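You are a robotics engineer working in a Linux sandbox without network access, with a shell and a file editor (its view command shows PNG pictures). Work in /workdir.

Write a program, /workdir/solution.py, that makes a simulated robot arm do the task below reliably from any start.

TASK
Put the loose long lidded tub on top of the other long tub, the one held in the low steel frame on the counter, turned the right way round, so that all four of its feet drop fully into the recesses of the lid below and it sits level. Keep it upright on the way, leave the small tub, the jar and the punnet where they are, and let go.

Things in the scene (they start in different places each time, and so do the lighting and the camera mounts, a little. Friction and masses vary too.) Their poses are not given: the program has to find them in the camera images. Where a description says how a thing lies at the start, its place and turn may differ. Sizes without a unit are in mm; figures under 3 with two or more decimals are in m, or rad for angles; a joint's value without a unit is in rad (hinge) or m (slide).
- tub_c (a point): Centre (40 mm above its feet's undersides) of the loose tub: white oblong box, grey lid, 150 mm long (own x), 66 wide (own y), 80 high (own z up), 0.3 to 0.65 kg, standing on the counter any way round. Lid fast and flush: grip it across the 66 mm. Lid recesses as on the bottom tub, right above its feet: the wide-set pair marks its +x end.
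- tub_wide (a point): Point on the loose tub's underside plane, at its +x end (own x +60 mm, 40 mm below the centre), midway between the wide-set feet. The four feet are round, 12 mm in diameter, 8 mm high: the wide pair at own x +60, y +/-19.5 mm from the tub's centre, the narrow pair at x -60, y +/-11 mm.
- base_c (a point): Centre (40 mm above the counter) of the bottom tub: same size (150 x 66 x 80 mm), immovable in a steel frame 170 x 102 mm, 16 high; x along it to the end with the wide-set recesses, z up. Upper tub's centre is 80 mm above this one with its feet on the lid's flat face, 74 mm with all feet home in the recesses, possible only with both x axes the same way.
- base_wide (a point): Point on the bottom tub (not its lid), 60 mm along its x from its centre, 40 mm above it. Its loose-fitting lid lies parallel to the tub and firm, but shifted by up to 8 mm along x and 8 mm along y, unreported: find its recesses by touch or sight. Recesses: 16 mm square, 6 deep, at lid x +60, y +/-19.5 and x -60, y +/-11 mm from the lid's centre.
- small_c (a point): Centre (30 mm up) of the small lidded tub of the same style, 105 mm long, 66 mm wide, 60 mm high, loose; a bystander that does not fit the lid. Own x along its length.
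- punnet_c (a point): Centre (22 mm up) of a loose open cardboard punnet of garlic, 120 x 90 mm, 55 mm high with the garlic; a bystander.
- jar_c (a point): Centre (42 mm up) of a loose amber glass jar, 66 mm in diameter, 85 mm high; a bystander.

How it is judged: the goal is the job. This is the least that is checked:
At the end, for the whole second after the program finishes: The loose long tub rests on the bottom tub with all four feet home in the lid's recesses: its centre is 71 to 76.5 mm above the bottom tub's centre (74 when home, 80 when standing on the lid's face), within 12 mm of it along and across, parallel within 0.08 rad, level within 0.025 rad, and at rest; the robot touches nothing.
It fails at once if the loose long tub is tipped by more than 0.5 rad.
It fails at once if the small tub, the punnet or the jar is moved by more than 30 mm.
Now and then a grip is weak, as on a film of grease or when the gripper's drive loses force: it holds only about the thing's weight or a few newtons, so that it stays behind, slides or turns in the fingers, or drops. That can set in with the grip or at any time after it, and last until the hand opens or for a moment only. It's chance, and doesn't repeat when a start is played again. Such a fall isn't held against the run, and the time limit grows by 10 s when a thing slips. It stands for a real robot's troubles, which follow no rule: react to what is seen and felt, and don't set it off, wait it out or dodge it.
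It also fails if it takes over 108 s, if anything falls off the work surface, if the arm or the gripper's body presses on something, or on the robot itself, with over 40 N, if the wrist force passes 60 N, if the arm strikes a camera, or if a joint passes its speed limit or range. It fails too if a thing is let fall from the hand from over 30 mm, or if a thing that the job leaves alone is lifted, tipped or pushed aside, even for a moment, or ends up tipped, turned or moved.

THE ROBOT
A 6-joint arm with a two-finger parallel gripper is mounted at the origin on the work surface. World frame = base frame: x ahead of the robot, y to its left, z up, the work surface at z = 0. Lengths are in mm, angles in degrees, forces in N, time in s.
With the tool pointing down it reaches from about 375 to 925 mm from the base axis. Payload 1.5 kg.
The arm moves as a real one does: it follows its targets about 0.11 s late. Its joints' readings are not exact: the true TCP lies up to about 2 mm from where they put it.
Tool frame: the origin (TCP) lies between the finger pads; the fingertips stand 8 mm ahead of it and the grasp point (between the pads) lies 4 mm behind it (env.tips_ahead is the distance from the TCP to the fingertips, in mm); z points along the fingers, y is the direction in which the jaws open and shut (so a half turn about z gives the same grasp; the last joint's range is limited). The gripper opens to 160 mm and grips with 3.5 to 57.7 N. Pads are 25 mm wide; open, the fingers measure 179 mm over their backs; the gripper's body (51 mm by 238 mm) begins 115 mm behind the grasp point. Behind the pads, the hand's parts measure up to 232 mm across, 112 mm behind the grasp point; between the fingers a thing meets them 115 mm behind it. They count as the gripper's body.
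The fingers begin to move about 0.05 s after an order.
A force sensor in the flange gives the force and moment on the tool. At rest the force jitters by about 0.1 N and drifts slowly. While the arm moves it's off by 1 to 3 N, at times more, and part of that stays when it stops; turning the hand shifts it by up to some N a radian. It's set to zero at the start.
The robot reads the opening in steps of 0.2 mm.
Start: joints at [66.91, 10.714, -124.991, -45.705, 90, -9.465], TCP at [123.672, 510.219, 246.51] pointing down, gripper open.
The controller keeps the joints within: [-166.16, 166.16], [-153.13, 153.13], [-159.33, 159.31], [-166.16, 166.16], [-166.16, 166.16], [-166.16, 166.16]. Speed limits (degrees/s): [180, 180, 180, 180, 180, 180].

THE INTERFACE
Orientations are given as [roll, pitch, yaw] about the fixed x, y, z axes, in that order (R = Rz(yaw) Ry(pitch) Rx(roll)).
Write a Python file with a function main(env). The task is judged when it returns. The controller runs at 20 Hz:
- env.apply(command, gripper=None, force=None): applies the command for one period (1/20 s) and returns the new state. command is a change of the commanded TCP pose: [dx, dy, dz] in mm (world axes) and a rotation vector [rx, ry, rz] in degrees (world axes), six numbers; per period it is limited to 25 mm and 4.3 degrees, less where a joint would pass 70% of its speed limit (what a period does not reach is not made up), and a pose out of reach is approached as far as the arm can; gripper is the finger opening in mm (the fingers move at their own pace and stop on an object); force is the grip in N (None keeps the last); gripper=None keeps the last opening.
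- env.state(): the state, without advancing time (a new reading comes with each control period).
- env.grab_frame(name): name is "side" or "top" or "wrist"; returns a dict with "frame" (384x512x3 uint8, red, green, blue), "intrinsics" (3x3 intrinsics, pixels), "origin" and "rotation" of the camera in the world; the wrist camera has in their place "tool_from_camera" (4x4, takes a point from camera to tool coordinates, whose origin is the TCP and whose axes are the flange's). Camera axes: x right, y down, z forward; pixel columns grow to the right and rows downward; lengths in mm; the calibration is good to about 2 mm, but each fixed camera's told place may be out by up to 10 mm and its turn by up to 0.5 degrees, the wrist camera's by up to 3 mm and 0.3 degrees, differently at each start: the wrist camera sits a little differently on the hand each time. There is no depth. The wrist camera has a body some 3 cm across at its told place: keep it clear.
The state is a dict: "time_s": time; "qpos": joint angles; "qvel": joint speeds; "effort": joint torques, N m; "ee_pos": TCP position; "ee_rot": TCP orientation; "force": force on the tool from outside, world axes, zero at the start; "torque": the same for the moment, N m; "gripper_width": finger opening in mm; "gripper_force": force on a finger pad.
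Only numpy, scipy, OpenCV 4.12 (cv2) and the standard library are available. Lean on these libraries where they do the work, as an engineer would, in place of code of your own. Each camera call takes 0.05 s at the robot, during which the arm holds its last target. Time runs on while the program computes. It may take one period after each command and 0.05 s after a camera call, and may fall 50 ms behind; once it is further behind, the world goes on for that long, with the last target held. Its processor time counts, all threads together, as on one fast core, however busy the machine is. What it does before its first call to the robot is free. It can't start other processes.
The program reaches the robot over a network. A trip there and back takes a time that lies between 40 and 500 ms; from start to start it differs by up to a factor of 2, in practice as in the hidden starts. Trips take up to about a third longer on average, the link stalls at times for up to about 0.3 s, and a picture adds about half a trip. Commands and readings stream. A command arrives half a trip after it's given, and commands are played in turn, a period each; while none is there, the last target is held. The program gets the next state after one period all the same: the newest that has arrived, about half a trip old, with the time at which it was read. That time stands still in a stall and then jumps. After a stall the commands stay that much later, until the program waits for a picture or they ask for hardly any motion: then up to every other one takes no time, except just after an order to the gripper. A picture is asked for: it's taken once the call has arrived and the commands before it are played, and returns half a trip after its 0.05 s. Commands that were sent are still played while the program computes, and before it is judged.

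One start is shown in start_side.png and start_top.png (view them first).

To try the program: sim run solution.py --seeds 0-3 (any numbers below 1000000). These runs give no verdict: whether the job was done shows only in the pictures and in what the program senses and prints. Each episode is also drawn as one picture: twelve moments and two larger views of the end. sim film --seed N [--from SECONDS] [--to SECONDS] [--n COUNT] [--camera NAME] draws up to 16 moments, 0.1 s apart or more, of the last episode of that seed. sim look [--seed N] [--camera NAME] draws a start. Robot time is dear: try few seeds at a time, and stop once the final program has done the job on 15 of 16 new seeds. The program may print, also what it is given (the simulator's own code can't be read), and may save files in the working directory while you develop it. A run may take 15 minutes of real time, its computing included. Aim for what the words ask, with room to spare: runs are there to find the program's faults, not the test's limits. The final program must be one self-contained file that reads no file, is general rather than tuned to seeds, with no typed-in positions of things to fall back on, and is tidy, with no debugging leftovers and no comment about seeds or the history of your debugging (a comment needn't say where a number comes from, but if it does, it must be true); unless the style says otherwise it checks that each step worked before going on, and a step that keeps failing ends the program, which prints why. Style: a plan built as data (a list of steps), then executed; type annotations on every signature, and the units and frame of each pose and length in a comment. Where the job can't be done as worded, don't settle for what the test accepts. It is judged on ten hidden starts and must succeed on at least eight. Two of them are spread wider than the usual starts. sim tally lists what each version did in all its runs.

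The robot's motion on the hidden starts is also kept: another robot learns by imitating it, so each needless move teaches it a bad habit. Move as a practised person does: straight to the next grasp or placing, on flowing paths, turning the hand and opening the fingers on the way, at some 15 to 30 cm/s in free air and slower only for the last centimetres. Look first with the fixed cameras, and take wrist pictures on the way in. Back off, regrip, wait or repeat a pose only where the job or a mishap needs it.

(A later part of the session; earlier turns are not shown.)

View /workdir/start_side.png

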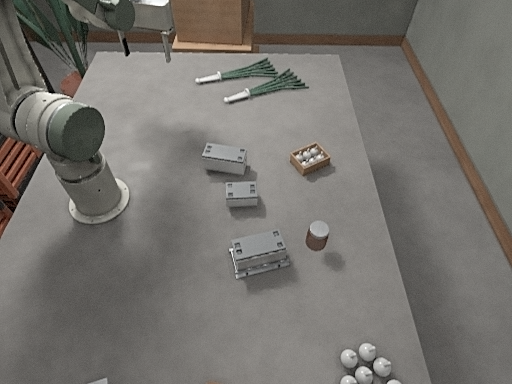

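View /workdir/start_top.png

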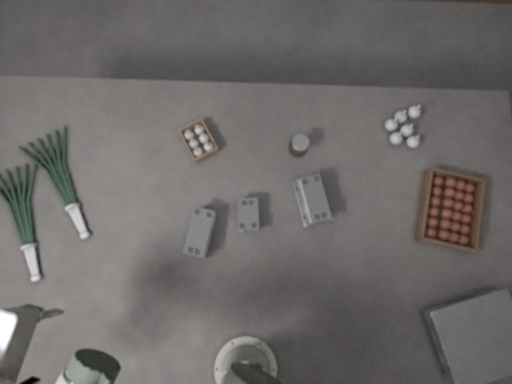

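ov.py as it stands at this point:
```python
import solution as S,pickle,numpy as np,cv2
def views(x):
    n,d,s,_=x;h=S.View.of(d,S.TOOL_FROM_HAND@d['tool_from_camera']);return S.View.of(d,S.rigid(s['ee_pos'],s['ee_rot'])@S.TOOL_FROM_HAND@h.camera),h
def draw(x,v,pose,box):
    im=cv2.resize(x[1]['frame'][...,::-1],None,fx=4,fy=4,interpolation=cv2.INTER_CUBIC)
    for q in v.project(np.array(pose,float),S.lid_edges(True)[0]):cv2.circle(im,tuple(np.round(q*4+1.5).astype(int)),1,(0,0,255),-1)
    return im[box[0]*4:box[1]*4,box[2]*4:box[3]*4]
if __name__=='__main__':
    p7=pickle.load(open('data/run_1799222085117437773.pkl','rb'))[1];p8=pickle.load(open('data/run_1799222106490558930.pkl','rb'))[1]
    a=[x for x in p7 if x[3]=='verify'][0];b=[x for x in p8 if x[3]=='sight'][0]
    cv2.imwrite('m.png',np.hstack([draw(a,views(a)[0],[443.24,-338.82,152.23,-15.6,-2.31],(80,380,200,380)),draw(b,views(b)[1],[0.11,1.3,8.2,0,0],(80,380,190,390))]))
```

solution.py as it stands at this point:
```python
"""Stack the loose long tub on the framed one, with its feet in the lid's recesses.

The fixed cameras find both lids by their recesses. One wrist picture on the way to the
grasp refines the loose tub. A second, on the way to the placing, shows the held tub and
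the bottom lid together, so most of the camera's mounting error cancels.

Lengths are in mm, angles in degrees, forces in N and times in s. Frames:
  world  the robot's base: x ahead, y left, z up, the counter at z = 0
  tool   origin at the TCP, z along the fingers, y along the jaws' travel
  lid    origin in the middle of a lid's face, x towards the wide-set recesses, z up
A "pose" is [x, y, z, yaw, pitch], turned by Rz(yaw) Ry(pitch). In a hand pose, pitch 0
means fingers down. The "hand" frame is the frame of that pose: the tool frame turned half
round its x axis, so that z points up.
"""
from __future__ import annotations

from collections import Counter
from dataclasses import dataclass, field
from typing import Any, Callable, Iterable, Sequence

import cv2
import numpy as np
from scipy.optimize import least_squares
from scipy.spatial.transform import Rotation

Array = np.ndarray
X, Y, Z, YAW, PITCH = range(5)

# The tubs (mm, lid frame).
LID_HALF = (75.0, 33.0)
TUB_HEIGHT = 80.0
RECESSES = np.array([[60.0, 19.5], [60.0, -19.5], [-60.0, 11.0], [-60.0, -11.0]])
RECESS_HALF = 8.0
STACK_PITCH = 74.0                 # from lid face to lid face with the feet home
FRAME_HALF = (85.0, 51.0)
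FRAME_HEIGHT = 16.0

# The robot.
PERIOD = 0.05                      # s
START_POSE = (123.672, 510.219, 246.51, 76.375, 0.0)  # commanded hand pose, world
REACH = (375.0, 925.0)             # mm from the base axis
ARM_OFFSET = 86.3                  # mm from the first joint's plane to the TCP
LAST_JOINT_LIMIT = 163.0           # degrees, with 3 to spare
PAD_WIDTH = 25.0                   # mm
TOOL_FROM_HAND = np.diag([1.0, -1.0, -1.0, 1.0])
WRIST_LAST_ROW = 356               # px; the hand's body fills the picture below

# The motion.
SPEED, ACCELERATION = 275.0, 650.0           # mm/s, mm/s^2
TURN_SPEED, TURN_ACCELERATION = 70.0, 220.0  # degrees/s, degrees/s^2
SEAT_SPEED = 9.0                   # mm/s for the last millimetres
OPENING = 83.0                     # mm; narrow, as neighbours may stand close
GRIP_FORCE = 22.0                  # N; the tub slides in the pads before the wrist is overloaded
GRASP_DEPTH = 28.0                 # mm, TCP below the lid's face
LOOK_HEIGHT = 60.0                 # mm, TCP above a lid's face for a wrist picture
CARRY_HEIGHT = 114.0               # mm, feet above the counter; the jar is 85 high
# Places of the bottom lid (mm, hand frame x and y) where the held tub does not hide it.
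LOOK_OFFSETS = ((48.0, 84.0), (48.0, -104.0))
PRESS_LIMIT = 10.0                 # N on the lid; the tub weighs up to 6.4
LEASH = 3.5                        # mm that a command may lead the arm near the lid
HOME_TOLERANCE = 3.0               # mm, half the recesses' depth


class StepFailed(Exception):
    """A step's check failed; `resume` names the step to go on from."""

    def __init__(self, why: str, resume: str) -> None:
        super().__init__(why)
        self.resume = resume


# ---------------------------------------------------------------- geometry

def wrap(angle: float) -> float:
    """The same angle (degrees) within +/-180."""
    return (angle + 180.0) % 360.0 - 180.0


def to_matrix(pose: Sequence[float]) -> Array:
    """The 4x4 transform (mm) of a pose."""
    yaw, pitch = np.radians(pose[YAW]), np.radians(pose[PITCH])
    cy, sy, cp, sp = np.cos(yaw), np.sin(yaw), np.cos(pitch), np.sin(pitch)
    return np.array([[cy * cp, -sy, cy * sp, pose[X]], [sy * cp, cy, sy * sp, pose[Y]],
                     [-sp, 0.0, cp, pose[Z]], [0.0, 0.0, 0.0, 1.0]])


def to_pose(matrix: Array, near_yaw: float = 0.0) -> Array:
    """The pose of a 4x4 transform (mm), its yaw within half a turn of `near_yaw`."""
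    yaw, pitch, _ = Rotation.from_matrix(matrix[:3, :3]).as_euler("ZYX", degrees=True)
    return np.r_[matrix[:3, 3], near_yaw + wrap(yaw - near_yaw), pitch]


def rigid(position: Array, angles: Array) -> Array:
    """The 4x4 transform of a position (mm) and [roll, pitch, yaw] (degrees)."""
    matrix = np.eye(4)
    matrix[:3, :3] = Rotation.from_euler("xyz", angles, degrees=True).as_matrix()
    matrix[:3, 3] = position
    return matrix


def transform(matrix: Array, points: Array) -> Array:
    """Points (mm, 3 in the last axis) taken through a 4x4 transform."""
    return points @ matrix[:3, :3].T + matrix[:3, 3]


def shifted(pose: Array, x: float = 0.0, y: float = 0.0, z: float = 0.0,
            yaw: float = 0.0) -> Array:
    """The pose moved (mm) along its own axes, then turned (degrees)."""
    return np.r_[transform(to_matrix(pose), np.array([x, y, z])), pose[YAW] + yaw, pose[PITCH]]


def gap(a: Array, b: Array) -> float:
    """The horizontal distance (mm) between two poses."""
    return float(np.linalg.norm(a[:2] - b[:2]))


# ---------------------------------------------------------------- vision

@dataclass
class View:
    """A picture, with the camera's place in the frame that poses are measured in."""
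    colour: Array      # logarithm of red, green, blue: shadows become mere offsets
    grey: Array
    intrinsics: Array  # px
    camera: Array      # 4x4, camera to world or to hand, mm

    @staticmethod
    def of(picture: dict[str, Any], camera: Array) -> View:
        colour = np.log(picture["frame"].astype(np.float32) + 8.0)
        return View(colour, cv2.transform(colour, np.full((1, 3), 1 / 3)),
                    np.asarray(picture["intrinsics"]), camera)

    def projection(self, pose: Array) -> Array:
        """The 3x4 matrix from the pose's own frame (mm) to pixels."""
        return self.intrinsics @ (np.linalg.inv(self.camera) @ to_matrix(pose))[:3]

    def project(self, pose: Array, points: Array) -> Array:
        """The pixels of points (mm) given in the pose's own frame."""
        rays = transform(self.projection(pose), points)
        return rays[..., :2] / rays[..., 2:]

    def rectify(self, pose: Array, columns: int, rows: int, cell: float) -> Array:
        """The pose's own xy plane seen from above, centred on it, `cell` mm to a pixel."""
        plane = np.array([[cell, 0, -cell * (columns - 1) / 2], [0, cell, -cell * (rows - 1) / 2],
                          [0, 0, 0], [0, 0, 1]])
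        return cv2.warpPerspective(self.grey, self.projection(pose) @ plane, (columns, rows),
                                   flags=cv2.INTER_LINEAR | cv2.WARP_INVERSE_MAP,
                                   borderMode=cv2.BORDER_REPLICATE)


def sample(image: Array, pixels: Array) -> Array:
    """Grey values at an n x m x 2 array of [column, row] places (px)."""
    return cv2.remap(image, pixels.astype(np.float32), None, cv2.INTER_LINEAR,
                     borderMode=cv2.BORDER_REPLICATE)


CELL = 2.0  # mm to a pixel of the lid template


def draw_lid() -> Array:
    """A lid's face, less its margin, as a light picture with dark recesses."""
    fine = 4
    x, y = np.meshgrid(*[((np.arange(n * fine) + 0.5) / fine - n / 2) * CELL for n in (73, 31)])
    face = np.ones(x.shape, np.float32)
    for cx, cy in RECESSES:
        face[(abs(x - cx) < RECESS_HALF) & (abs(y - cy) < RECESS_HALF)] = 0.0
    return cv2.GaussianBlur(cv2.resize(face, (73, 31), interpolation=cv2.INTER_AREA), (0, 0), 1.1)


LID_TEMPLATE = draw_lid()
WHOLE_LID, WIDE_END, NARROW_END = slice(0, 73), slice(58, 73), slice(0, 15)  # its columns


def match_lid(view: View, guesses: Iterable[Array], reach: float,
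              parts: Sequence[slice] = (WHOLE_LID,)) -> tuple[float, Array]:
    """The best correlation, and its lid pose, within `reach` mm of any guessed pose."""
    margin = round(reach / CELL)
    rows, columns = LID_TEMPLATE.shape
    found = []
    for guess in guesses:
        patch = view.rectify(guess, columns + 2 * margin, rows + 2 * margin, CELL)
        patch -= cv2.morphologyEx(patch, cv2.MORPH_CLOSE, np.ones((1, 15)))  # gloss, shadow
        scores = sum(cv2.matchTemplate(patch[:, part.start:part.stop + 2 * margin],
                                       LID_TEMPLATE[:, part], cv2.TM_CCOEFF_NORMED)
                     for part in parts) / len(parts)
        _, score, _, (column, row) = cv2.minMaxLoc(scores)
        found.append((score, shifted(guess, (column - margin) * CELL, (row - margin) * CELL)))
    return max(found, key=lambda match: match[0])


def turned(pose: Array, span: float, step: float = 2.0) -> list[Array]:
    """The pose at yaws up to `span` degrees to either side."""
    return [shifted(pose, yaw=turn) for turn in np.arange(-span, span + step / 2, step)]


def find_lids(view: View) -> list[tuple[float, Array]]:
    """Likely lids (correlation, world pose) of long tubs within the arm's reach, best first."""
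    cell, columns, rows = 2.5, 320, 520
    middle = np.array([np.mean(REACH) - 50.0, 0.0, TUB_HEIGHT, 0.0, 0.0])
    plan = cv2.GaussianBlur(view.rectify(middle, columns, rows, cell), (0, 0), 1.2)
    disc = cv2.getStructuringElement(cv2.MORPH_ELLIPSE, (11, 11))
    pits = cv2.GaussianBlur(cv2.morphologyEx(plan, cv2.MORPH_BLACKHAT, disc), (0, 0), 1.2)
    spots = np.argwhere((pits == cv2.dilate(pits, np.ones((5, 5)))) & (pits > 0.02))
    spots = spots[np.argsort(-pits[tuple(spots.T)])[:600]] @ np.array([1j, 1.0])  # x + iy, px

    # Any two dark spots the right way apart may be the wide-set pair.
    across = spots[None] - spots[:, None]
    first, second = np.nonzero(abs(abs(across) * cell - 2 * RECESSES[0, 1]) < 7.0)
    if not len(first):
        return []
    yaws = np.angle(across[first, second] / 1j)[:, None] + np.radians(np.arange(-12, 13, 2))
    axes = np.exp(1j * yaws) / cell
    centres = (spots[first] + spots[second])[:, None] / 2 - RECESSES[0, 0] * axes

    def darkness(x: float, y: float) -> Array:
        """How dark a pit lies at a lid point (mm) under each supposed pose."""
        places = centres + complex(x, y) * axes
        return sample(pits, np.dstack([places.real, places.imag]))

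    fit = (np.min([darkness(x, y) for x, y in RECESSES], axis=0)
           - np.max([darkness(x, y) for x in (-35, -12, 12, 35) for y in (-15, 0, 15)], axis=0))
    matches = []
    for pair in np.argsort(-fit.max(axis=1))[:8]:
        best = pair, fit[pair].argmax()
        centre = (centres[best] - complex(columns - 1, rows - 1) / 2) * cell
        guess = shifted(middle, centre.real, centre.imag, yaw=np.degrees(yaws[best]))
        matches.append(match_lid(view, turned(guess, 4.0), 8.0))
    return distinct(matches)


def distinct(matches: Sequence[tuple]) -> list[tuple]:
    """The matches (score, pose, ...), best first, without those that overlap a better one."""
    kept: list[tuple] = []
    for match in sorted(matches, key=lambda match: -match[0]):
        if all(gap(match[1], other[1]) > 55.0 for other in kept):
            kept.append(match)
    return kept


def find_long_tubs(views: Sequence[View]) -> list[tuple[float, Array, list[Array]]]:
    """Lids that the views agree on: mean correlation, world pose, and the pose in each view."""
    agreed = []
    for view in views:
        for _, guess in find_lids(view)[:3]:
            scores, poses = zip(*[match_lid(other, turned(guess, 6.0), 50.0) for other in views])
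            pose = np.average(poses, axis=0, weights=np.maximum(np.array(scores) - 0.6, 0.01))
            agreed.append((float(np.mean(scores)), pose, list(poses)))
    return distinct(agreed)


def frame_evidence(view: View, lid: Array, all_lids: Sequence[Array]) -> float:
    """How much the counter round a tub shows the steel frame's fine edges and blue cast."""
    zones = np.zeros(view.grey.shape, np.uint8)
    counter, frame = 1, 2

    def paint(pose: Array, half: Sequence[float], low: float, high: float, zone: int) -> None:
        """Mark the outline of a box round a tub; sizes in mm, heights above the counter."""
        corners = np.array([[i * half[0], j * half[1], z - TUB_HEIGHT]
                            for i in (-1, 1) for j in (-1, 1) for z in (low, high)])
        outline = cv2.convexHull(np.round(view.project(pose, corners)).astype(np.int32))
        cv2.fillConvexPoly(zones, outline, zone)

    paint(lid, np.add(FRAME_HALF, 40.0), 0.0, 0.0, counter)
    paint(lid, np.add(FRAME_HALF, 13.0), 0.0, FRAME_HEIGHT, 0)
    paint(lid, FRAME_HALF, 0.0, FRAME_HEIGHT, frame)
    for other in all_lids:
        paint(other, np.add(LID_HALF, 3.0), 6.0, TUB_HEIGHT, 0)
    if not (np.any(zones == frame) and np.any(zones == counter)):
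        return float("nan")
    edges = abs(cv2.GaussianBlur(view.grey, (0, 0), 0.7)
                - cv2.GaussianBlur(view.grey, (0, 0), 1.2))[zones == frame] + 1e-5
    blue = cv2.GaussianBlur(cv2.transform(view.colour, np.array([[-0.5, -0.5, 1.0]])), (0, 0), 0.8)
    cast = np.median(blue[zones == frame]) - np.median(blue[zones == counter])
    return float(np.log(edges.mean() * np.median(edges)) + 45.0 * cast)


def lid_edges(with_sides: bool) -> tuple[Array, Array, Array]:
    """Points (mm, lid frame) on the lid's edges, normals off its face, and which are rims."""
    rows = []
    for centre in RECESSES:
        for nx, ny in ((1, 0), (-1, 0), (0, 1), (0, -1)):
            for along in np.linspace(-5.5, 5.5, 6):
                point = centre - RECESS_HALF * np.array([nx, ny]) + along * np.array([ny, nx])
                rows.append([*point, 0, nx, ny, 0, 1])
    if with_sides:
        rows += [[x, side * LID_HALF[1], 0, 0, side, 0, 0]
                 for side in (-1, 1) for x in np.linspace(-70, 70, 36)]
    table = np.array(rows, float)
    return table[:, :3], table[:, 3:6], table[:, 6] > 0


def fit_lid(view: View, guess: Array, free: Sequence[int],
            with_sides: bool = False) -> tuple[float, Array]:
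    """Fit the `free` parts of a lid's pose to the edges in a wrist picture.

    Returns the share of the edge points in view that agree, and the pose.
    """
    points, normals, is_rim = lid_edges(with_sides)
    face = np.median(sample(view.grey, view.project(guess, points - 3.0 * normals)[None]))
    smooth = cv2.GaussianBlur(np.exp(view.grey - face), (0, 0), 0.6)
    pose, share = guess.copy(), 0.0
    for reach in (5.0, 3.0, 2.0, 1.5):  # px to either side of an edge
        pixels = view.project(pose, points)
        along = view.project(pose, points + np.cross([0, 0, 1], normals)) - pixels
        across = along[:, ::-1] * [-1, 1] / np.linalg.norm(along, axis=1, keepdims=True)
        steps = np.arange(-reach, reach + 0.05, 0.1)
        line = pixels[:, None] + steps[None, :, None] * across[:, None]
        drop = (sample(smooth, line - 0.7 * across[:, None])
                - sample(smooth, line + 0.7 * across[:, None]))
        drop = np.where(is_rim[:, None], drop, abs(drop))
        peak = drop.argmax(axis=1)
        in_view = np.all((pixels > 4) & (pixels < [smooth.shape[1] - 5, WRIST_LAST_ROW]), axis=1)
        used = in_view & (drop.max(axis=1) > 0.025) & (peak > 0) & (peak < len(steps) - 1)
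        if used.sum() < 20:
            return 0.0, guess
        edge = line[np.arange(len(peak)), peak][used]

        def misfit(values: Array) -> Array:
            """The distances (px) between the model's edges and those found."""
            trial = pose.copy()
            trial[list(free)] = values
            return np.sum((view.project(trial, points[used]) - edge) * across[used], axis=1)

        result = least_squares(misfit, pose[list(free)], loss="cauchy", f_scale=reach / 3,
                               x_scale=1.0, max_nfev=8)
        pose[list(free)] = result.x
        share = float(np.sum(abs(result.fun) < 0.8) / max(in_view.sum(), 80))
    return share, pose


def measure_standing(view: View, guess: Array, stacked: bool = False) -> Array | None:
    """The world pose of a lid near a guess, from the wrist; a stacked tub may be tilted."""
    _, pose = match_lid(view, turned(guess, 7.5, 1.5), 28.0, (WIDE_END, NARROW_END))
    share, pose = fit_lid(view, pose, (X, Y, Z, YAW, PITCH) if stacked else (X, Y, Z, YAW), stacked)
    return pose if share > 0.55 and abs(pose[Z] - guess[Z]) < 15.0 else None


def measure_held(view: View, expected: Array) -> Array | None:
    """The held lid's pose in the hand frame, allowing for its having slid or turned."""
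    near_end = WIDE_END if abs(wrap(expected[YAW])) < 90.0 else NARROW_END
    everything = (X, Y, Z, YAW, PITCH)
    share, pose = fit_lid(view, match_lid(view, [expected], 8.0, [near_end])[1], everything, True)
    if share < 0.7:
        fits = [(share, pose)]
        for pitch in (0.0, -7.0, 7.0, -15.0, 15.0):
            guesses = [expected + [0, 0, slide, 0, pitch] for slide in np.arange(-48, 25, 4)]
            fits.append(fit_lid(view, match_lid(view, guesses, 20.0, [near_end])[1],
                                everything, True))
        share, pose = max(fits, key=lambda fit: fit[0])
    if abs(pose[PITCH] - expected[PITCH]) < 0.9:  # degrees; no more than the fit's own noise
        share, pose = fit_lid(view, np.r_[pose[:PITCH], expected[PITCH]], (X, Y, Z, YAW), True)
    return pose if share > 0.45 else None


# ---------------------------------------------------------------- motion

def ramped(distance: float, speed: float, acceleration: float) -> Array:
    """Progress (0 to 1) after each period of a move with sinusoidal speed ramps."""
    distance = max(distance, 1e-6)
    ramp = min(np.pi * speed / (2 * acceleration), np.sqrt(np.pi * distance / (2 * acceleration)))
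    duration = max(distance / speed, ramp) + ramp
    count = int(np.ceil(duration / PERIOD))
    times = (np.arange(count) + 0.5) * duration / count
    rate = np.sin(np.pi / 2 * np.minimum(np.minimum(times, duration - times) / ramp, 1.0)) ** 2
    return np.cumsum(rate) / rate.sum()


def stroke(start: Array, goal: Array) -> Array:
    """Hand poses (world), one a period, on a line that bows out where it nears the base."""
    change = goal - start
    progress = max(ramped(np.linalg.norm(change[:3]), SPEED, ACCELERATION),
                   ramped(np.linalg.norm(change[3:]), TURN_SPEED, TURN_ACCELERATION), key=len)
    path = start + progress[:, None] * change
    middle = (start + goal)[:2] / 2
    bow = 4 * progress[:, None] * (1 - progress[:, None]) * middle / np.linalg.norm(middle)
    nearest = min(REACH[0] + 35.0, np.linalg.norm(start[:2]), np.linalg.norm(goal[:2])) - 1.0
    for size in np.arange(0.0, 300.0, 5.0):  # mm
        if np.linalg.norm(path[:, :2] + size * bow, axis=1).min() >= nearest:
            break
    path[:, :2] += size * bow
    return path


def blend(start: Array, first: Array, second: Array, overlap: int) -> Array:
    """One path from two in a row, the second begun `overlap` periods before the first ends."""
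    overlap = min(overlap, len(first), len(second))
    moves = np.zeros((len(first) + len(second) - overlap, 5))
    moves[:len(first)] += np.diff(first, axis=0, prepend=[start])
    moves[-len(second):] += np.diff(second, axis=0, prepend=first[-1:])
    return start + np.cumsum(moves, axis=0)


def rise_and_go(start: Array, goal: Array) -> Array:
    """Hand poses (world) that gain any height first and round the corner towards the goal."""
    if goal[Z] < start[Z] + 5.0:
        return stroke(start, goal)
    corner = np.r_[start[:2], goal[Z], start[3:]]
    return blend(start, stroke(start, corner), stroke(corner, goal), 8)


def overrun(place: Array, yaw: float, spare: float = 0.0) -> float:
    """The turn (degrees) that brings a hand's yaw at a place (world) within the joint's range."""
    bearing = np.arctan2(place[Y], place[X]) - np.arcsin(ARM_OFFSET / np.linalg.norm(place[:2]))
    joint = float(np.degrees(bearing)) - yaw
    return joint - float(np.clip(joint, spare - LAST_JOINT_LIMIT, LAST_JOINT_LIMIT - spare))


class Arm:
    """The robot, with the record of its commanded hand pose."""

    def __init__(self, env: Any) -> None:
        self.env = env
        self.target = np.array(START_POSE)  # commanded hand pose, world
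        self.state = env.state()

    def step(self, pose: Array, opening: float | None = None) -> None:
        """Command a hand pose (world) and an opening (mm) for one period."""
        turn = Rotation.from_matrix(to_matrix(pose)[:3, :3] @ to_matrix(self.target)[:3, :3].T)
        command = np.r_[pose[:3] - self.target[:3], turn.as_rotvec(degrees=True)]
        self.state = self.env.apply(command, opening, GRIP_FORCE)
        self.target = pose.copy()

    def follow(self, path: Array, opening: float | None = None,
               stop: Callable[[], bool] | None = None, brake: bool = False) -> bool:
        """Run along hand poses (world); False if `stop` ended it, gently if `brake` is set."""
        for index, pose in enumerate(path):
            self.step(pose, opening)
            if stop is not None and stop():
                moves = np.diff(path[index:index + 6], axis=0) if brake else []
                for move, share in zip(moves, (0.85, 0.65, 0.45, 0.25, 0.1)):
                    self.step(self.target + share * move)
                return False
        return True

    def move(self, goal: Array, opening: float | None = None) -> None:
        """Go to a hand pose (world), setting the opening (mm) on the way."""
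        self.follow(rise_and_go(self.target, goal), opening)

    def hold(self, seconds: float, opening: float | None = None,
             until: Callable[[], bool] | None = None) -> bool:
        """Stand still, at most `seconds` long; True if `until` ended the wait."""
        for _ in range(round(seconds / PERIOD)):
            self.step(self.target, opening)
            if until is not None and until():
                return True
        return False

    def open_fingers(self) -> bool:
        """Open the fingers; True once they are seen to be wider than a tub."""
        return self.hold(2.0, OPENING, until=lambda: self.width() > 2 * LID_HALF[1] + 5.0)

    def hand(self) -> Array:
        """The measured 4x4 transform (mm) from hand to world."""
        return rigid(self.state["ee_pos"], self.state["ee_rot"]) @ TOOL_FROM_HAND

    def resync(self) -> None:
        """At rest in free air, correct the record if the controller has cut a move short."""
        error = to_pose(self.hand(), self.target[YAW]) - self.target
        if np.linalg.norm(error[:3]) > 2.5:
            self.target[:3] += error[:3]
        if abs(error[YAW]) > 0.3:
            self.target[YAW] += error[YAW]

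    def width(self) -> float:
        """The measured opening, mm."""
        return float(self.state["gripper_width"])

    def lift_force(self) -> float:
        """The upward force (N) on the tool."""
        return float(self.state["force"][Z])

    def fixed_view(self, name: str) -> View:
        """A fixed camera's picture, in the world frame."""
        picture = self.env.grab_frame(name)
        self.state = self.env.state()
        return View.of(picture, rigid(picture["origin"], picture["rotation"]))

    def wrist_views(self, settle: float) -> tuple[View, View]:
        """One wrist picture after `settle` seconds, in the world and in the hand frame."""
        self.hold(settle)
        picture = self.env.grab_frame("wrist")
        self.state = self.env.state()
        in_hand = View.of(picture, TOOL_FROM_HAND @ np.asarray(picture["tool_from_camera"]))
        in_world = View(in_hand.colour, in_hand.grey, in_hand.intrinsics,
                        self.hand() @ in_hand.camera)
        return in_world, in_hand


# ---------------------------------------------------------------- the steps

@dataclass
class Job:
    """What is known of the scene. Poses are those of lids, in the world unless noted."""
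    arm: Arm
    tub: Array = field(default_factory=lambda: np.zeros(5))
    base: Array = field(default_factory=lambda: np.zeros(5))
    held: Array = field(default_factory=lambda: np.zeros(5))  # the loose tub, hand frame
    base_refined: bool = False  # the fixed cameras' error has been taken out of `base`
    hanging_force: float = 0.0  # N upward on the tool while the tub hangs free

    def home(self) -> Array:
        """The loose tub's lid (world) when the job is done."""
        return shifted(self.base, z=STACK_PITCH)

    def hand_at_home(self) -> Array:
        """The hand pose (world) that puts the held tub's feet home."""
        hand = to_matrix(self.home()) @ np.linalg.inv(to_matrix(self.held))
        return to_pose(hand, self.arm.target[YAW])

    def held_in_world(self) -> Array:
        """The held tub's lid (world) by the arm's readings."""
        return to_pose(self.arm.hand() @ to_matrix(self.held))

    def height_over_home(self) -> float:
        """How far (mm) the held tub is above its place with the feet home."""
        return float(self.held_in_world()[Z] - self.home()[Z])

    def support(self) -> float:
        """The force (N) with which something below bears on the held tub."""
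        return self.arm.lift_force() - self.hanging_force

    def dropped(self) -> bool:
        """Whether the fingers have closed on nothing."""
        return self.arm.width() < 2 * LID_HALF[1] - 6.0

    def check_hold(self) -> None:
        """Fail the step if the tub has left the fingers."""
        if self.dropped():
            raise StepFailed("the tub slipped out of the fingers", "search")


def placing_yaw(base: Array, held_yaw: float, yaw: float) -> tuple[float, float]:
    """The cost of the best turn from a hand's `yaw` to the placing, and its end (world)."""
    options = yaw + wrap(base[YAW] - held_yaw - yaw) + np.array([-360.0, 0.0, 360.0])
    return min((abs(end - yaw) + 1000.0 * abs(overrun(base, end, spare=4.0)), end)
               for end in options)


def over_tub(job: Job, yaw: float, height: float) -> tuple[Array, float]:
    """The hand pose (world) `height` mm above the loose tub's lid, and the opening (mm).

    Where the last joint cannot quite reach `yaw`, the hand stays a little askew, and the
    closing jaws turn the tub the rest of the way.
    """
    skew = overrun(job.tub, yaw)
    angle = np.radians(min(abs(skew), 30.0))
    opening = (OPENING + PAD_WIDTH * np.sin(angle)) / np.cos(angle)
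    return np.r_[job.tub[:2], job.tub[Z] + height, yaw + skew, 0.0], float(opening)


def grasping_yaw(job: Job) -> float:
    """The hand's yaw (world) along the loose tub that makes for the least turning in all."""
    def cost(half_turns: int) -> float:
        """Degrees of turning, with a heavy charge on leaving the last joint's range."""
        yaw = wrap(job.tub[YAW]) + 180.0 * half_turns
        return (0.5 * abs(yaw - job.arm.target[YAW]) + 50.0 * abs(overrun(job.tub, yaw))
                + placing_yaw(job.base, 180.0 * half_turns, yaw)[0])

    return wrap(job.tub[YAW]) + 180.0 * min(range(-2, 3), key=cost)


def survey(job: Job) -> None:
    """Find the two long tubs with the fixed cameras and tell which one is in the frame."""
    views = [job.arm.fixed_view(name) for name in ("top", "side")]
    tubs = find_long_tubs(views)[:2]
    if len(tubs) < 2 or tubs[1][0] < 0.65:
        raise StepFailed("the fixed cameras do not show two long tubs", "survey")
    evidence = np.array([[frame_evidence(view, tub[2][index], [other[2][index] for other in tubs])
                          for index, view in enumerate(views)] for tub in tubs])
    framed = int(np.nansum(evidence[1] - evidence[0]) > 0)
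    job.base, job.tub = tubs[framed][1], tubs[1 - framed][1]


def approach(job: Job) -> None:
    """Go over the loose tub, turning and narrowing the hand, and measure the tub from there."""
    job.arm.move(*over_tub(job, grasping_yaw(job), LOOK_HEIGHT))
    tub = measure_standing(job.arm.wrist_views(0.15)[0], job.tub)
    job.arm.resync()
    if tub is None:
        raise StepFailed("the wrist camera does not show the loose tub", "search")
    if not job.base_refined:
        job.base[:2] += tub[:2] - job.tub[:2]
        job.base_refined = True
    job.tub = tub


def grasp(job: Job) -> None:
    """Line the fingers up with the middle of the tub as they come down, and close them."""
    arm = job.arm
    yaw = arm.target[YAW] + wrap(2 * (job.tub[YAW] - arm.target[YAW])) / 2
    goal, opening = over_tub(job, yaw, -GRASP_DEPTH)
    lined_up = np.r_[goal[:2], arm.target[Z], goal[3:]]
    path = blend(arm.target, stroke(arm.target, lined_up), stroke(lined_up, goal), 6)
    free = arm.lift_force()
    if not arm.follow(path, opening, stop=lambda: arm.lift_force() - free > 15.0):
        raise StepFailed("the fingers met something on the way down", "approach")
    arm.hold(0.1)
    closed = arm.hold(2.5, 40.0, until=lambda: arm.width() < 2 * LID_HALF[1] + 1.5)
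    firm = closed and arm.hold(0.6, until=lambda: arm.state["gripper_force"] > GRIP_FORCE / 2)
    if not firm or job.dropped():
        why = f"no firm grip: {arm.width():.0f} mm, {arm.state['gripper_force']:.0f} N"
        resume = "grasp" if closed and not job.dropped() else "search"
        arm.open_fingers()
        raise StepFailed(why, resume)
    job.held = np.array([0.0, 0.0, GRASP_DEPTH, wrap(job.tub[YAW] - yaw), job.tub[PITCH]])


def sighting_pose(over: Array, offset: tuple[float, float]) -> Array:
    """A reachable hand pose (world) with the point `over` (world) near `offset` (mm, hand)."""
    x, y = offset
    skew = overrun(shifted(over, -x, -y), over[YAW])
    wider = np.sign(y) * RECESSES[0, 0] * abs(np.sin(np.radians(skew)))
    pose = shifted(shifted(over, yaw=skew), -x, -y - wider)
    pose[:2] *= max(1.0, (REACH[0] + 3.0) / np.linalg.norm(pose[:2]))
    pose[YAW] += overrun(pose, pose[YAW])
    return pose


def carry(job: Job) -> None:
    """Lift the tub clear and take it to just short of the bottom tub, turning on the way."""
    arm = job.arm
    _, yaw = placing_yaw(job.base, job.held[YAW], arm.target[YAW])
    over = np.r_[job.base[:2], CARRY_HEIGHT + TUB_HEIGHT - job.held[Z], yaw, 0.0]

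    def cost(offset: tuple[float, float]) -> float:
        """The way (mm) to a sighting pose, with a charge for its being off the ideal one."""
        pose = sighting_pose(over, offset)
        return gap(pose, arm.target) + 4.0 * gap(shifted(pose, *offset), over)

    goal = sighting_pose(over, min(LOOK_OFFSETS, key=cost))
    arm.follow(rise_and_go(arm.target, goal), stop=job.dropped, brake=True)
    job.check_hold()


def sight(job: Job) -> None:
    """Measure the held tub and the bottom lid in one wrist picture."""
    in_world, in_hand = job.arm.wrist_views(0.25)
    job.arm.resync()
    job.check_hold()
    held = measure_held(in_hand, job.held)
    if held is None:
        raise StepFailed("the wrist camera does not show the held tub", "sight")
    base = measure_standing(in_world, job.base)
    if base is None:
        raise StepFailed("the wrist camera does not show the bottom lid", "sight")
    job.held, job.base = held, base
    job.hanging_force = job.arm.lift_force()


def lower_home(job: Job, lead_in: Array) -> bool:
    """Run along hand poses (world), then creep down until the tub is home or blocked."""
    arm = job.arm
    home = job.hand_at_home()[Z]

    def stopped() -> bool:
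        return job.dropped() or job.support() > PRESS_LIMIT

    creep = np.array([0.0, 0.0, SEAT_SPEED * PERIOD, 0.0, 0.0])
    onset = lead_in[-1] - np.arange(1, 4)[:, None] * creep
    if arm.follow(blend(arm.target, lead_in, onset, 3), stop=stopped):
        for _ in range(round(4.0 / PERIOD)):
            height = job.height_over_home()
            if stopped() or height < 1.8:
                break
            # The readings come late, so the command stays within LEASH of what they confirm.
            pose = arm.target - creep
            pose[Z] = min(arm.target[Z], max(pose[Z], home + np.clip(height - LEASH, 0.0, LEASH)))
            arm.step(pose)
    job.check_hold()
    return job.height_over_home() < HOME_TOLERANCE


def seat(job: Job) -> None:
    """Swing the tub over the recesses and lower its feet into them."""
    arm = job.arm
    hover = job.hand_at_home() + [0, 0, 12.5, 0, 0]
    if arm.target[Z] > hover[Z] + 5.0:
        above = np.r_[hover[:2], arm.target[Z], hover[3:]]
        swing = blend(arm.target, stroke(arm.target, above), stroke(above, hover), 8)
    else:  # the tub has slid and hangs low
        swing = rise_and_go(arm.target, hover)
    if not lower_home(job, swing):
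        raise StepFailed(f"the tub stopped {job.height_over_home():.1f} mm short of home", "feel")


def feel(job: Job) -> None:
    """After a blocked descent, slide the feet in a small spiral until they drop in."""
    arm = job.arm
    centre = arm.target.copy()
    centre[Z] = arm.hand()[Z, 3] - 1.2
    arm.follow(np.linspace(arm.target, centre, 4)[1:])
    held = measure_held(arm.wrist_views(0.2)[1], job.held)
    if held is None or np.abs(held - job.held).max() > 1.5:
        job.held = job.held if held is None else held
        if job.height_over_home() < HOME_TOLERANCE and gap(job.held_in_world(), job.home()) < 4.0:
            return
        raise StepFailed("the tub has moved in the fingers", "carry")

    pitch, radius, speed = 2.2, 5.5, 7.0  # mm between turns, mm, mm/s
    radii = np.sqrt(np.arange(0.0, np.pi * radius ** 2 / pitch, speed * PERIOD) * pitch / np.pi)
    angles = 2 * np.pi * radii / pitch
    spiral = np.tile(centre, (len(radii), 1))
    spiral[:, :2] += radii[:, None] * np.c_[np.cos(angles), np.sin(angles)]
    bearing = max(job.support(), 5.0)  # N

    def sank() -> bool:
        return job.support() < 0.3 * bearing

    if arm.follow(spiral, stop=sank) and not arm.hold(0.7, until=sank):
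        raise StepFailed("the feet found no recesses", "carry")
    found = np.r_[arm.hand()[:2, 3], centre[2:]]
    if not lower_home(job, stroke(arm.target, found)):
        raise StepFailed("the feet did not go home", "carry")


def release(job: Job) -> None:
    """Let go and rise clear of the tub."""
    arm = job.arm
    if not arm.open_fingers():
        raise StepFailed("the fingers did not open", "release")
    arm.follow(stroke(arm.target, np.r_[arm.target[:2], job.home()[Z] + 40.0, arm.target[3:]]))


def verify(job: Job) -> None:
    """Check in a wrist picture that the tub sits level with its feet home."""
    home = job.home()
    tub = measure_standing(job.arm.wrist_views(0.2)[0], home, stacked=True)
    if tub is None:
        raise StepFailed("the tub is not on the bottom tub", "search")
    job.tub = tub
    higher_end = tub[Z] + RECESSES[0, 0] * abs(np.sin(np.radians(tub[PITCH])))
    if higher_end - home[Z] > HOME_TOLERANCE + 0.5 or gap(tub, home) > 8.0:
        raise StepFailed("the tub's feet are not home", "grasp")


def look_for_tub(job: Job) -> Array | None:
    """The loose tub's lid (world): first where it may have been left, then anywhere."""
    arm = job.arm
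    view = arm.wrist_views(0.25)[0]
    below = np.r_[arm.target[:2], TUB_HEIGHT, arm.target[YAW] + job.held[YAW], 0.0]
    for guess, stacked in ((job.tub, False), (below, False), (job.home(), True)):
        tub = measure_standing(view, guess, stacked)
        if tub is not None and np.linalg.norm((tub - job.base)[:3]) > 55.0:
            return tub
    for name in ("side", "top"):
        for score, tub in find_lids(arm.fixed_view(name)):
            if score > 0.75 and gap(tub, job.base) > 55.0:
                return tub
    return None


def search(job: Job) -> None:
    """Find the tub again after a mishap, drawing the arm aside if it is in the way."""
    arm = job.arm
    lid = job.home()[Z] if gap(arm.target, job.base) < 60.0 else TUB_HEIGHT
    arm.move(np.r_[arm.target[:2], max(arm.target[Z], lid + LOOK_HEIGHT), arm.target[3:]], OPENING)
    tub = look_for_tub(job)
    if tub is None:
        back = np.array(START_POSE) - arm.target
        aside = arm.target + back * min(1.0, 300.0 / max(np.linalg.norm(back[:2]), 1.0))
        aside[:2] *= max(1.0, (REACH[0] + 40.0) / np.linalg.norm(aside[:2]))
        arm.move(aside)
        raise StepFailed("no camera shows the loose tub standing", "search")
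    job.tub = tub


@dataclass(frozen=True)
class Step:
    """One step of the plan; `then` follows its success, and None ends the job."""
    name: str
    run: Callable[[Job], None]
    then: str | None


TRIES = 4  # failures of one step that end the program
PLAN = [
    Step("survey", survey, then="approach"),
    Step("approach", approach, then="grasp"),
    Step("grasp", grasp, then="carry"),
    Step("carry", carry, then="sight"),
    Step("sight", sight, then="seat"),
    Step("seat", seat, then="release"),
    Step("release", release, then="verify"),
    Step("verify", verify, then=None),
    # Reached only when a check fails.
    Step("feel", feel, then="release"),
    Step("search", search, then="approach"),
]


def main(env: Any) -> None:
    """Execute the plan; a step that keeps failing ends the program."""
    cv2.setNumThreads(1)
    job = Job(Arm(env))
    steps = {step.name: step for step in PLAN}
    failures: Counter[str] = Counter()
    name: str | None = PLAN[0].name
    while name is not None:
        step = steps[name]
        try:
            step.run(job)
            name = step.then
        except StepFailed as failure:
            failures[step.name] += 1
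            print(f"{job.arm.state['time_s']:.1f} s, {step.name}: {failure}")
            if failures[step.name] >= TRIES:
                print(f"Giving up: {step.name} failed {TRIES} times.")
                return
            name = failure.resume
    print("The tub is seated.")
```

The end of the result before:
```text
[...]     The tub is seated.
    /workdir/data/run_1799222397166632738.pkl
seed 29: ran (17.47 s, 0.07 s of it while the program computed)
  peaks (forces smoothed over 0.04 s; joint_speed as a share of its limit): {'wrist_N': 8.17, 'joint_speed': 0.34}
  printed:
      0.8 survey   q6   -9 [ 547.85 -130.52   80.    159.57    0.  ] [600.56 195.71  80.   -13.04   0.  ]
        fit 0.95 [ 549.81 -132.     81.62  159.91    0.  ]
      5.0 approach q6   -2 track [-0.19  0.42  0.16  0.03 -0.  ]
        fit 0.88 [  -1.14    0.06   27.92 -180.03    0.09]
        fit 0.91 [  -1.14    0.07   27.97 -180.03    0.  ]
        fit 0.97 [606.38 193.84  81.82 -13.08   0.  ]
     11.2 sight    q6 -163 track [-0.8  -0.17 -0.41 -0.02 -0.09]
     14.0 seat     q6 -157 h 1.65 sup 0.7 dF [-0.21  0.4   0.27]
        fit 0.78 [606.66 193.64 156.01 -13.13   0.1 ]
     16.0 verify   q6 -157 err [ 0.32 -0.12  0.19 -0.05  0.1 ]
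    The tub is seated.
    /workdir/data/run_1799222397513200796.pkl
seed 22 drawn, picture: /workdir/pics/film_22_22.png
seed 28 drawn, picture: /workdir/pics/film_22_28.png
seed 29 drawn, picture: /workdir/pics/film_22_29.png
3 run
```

```bash
cd /workdir; cat > t5.py <<'E'
from ov import *
p=pickle.load(open('data/run_1799222397166632738.pkl','rb'))[1];x=[x for x in p if x[3]=='sight'][0]
a=draw(x,views(x)[0],[391.11,-212.88,78.42,8.86,0],(0,384,60,460))
q=pickle.load(open('data/run_1799222402979027425.pkl','rb'))[1];y=[x for x in q if x[3]=='approach'][0]
cv2.imwrite('m.png',cv2.resize(np.hstack([a,draw(y,views(y)[0],[629.29,-136.59,80.08,165.37,0],(0,384,60,460))]),None,fx=.55,fy=.55,interpolation=cv2.INTER_AREA))
E
python3 t5.py
```

View /workdir/m.png

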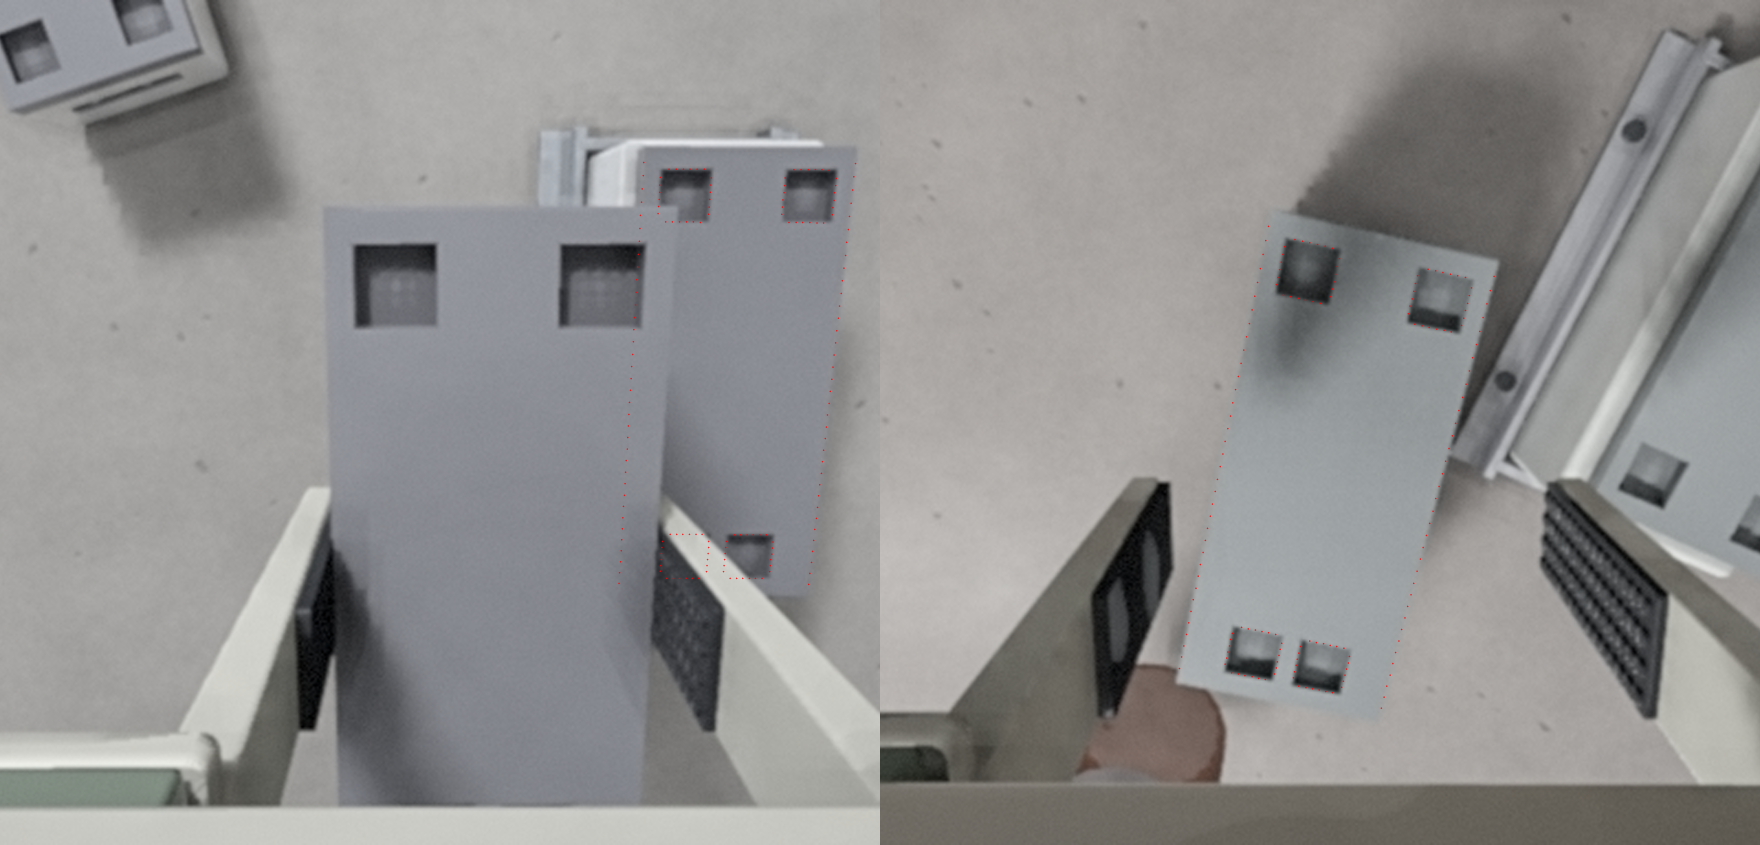

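```bash
cd /workdir; python3 - <<'E'
import pickle,numpy as np
log=pickle.load(open('data/run_1799222397166632738.pkl','rb'))[0]
for n,c,s in log[::25]:print(n,np.hypot(*s['ee_pos'][:2]).round(),s['ee_pos'][2].round(),s['qpos'].round())
s=open('solution.py').read()
def rep(a,b):
    global s
    assert s.count(a)==1,(s.count(a),a); s=s.replace(a,b)
rep('''    Where the last joint cannot quite reach `yaw`, the hand stays a little askew, and the
    closing jaws turn the tub the rest of the way.
    """
    skew = overrun(job.tub, yaw)
    angle = np.radians(min(abs(skew), 30.0))
    opening = (OPENING + PAD_WIDTH * np.sin(angle)) / np.cos(angle)
    return np.r_[job.tub[:2], job.tub[Z] + height, yaw + skew, 0.0], float(opening)
''','''    Where the last joint cannot quite reach `yaw`, the hand takes the tub a little askew.
    """
    skew = overrun(job.tub, yaw)
    angle = np.radians(min(abs(skew), 30.0))
    span = (2 * LID_HALF[1] + PAD_WIDTH * np.sin(angle)) / np.cos(angle)
    return np.r_[job.tub[:2], job.tub[Z] + height, yaw + skew, 0.0], float(span + 2 * CLEARANCE)
''')
rep("OPENING = 83.0                     # mm; narrow, as neighbours may stand close","CLEARANCE = 8.5                    # mm from pad to tub; little, as neighbours may stand close\nOPENING = 2 * (LID_HALF[1] + CLEARANCE)  # mm")
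rep("arm.width() < 2 * LID_HALF[1] + 1.5)","arm.width() < opening - 2 * CLEARANCE + 1.5)")
rep("wrap(job.tub[YAW] - yaw), job.tub[PITCH]])","wrap(job.tub[YAW] - goal[YAW]), job.tub[PITCH]])\n    job.opening = opening")
rep("\n    job.opening = opening","")
rep("    free = arm.lift_force()\n","    free = arm.lift_force()\n    job.opening = opening\n")
rep("    base_refined: bool","    opening: float = OPENING    # mm between the pads that clears the tub as it was grasped\n    base_refined: bool")
rep('''    def open_fingers(self) -> bool:
        """Open the fingers; True once they are seen to be wider than a tub."""
        return self.hold(2.0, OPENING, until=lambda: self.width() > 2 * LID_HALF[1] + 5.0)''','''    def open_fingers(self, opening: float) -> bool:
        """Open the fingers (mm); True once they are seen to have left the tub's sides."""
        return self.hold(2.0, opening, until=lambda: self.width() > opening - 1.4 * CLEARANCE)''')
rep("        arm.open_fingers()\n","        arm.open_fingers(opening)\n");rep("if not arm.open_fingers():","if not arm.open_fingers(job.opening):")
rep('''        share, pose = max(fits, key=lambda fit: fit[0])
''','''        skew = wrap(2 * expected[YAW]) / 2  # a tub taken askew may have squared up in the pads
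        for turn in np.arange(1.5, abs(skew) + 1.5, 1.5):
            guess = expected - [0, 0, 0, np.sign(skew) * turn, 0]
            fits.append(fit_lid(view, match_lid(view, [guess], 12.0, [near_end])[1],
                                everything, True))
        share, pose = max(fits, key=lambda fit: fit[0])
''')
rep("4.0 * gap(shifted(pose, *offset), over)","8.0 * gap(shifted(pose, *offset), over)")
rep("share > 0.55 and","share > 0.5 and")
open('solution.py','w').write(s)
E
python3 mk.py; sim run dbg.py --seeds 28,85,100
```

```text
approach 523.0 242.0 [  67.   11. -125.  -45.   90.   -9.]
approach 506.0 224.0 [  56.   11. -130.  -51.   90.   20.]
approach 526.0 176.0 [  33.   21. -130.  -60.   90.   84.]
grasp 595.0 140.0 [  19.   31. -119.  -61.   90.  137.]
grasp 599.0 54.0 [  18.   44. -120.  -74.   90.  137.]
carry 598.0 151.0 [  18.   30. -119.  -59.   90.  137.]
carry 431.0 167.0 [  -7.   14. -146.  -70.   90.   37.]
seat 378.0 166.0 [ -33.   10. -154.  -74.   90.  -43.]
seat 445.0 137.0 [ -40.   22. -146.  -78.   90.  -49.]
release 446.0 128.0 [ -40.   24. -146.  -80.   90.  -49.]
seed 28: ran (17.79 s, 0.33 s of it while the program computed)
  peaks (forces smoothed over 0.04 s; joint_speed as a share of its limit): {'wrist_N': 7.32, 'joint_speed': 0.39}
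  printed:
      0.7 survey   q6   -9 [ 628.5  -129.74   80.    165.91    0.  ] [584.69  13.35  80.   -26.57   0.  ]
        fit 1.00 [ 629.3  -136.59   80.05  165.34    0.  ]
      5.5 approach q6  163 track [-0.81  0.17 -1.29 -0.01 -0.14]
        fit 0.19 [  5.87   6.01  26.05 -11.36 -11.63]
        fit 0.21 [  4.99  13.8   32.55 -10.91   0.33]
        fit 0.26 [ 6.05 11.77 44.15 -9.14 12.  ]
        fit 0.28 [  5.45  12.92  40.72 -10.36   7.96]
        fit 0.27 [ 4.32  9.3  35.19 -7.36  6.48]
        fit 0.28 [  5.46  12.95  40.86 -10.42   8.2 ]
        fit 0.29 [ 4.25 10.15 30.29 -8.23  2.22]
        fit 0.26 [ 3.82  8.35 24.75 -6.6  -3.11]
        fit 0.26 [ 3.79  8.43 24.7  -6.62 -3.29]
        fit 0.26 [ 3.03  7.77 29.01 -5.63  0.48]
        fit 0.28 [ 2.66  6.71 31.23 -4.75  3.78]
        fit 0.38 [ 1.75  4.47 30.47 -2.6   3.54]
        fit 0.75 [ 0.51  1.72 27.12  0.09  0.23]
        fit 0.73 [ 0.52  1.71 27.11  0.09  0.25]
        fit 0.72 [ 0.49  1.7  27.03  0.09  0.  ]
        fit 0.97 [590.64   8.97  78.48 -26.62   0.  ]
     11.4 sight    q6   -2 track [-0.05 -0.12  0.33 -0.02 -0.02]
     14.4 seat     q6   19 h 1.58 sup 0.3 dF [-0.77  0.39  0.48]
        fit 0.70 [591.96   8.67 154.13 -26.64  -0.59]
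     16.4 verify   q6   19 err [ 1.32  0.32  1.65 -0.02 -0.59]
    The tub is seated.
    /workdir/data/run_1799222487813079043.pkl
seed 85: ran (15.8 s, 0.07 s of it while the program computed)
  peaks (forces smoothed over 0.04 s; joint_speed as a share of its limit): {'wrist_N': 6.82, 'joint_speed': 0.38}
  printed:
      0.6 survey   q6   -9 [ 635.97  122.3    80.   -166.05    0.  ] [486.89 265.35  80.    -1.58   0.  ]
        fit 1.00 [ 635.76  123.35   77.77 -166.4     0.  ]
      4.3 approach q6  -11 track [-0.67  0.73 -0.35  0.07  0.05]
        fit 0.89 [   0.43    0.27   24.74 -180.      0.52]
        fit 0.89 [   0.41    0.29   25.   -180.04    0.  ]
        fit 0.96 [489.   266.92  77.91  -1.29   0.  ]
     10.0 sight    q6 -163 track [-0.09  0.16  0.23  0.01  0.01]
     12.7 seat     q6 -159 h 1.59 sup 0.3 dF [ 0.11 -0.58  0.14]
        fit 0.95 [489.93 267.44 152.85  -1.33   0.29]
     14.4 verify   q6 -159 err [ 0.92  0.54  0.95 -0.04  0.29]
    The tub is seated.
    /workdir/data/run_1799222486052868554.pkl
seed 100: ran (15.94 s, 0.07 s of it while the program computed)
  peaks (forces smoothed over 0.04 s; joint_speed as a share of its limit): {'wrist_N': 7.71, 'joint_speed': 0.5}
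  printed:
      0.5 survey   q6   -9 [ 588.55  153.82   80.   -160.35    0.  ] [ 444.77 -278.89   80.    -26.07    0.  ]
        fit 1.00 [ 597.2   165.62   81.49 -160.05    0.  ]
      4.9 approach q6  163 track [-0.41 -0.06 -1.07  0.   -0.11]
        fit 0.91 [ 0.8   0.51 27.04 -4.3   0.13]
        fit 0.92 [ 0.79  0.52 27.   -4.3   0.  ]
        fit 0.99 [ 448.47 -267.84   79.76  -26.36    0.  ]
     10.2 sight    q6   -8 track [-0.31  0.11  0.19 -0.    0.01]
     12.8 seat     q6  -18 h 1.72 sup 0.7 dF [-0.32 -0.19  1.05]
        fit 0.94 [ 449.91 -269.29  155.36  -26.41   -0.31]
     14.6 verify   q6  -18 err [ 1.94 -0.66  1.6  -0.05 -0.31]
    The tub is seated.
    /workdir/data/run_1799222486585006825.pkl
seed 28 drawn, picture: /workdir/pics/film_25_28.png
seed 85 drawn, picture: /workdir/pics/film_25_85.png
seed 100 drawn, picture: /workdir/pics/film_25_100.png
3 run
```

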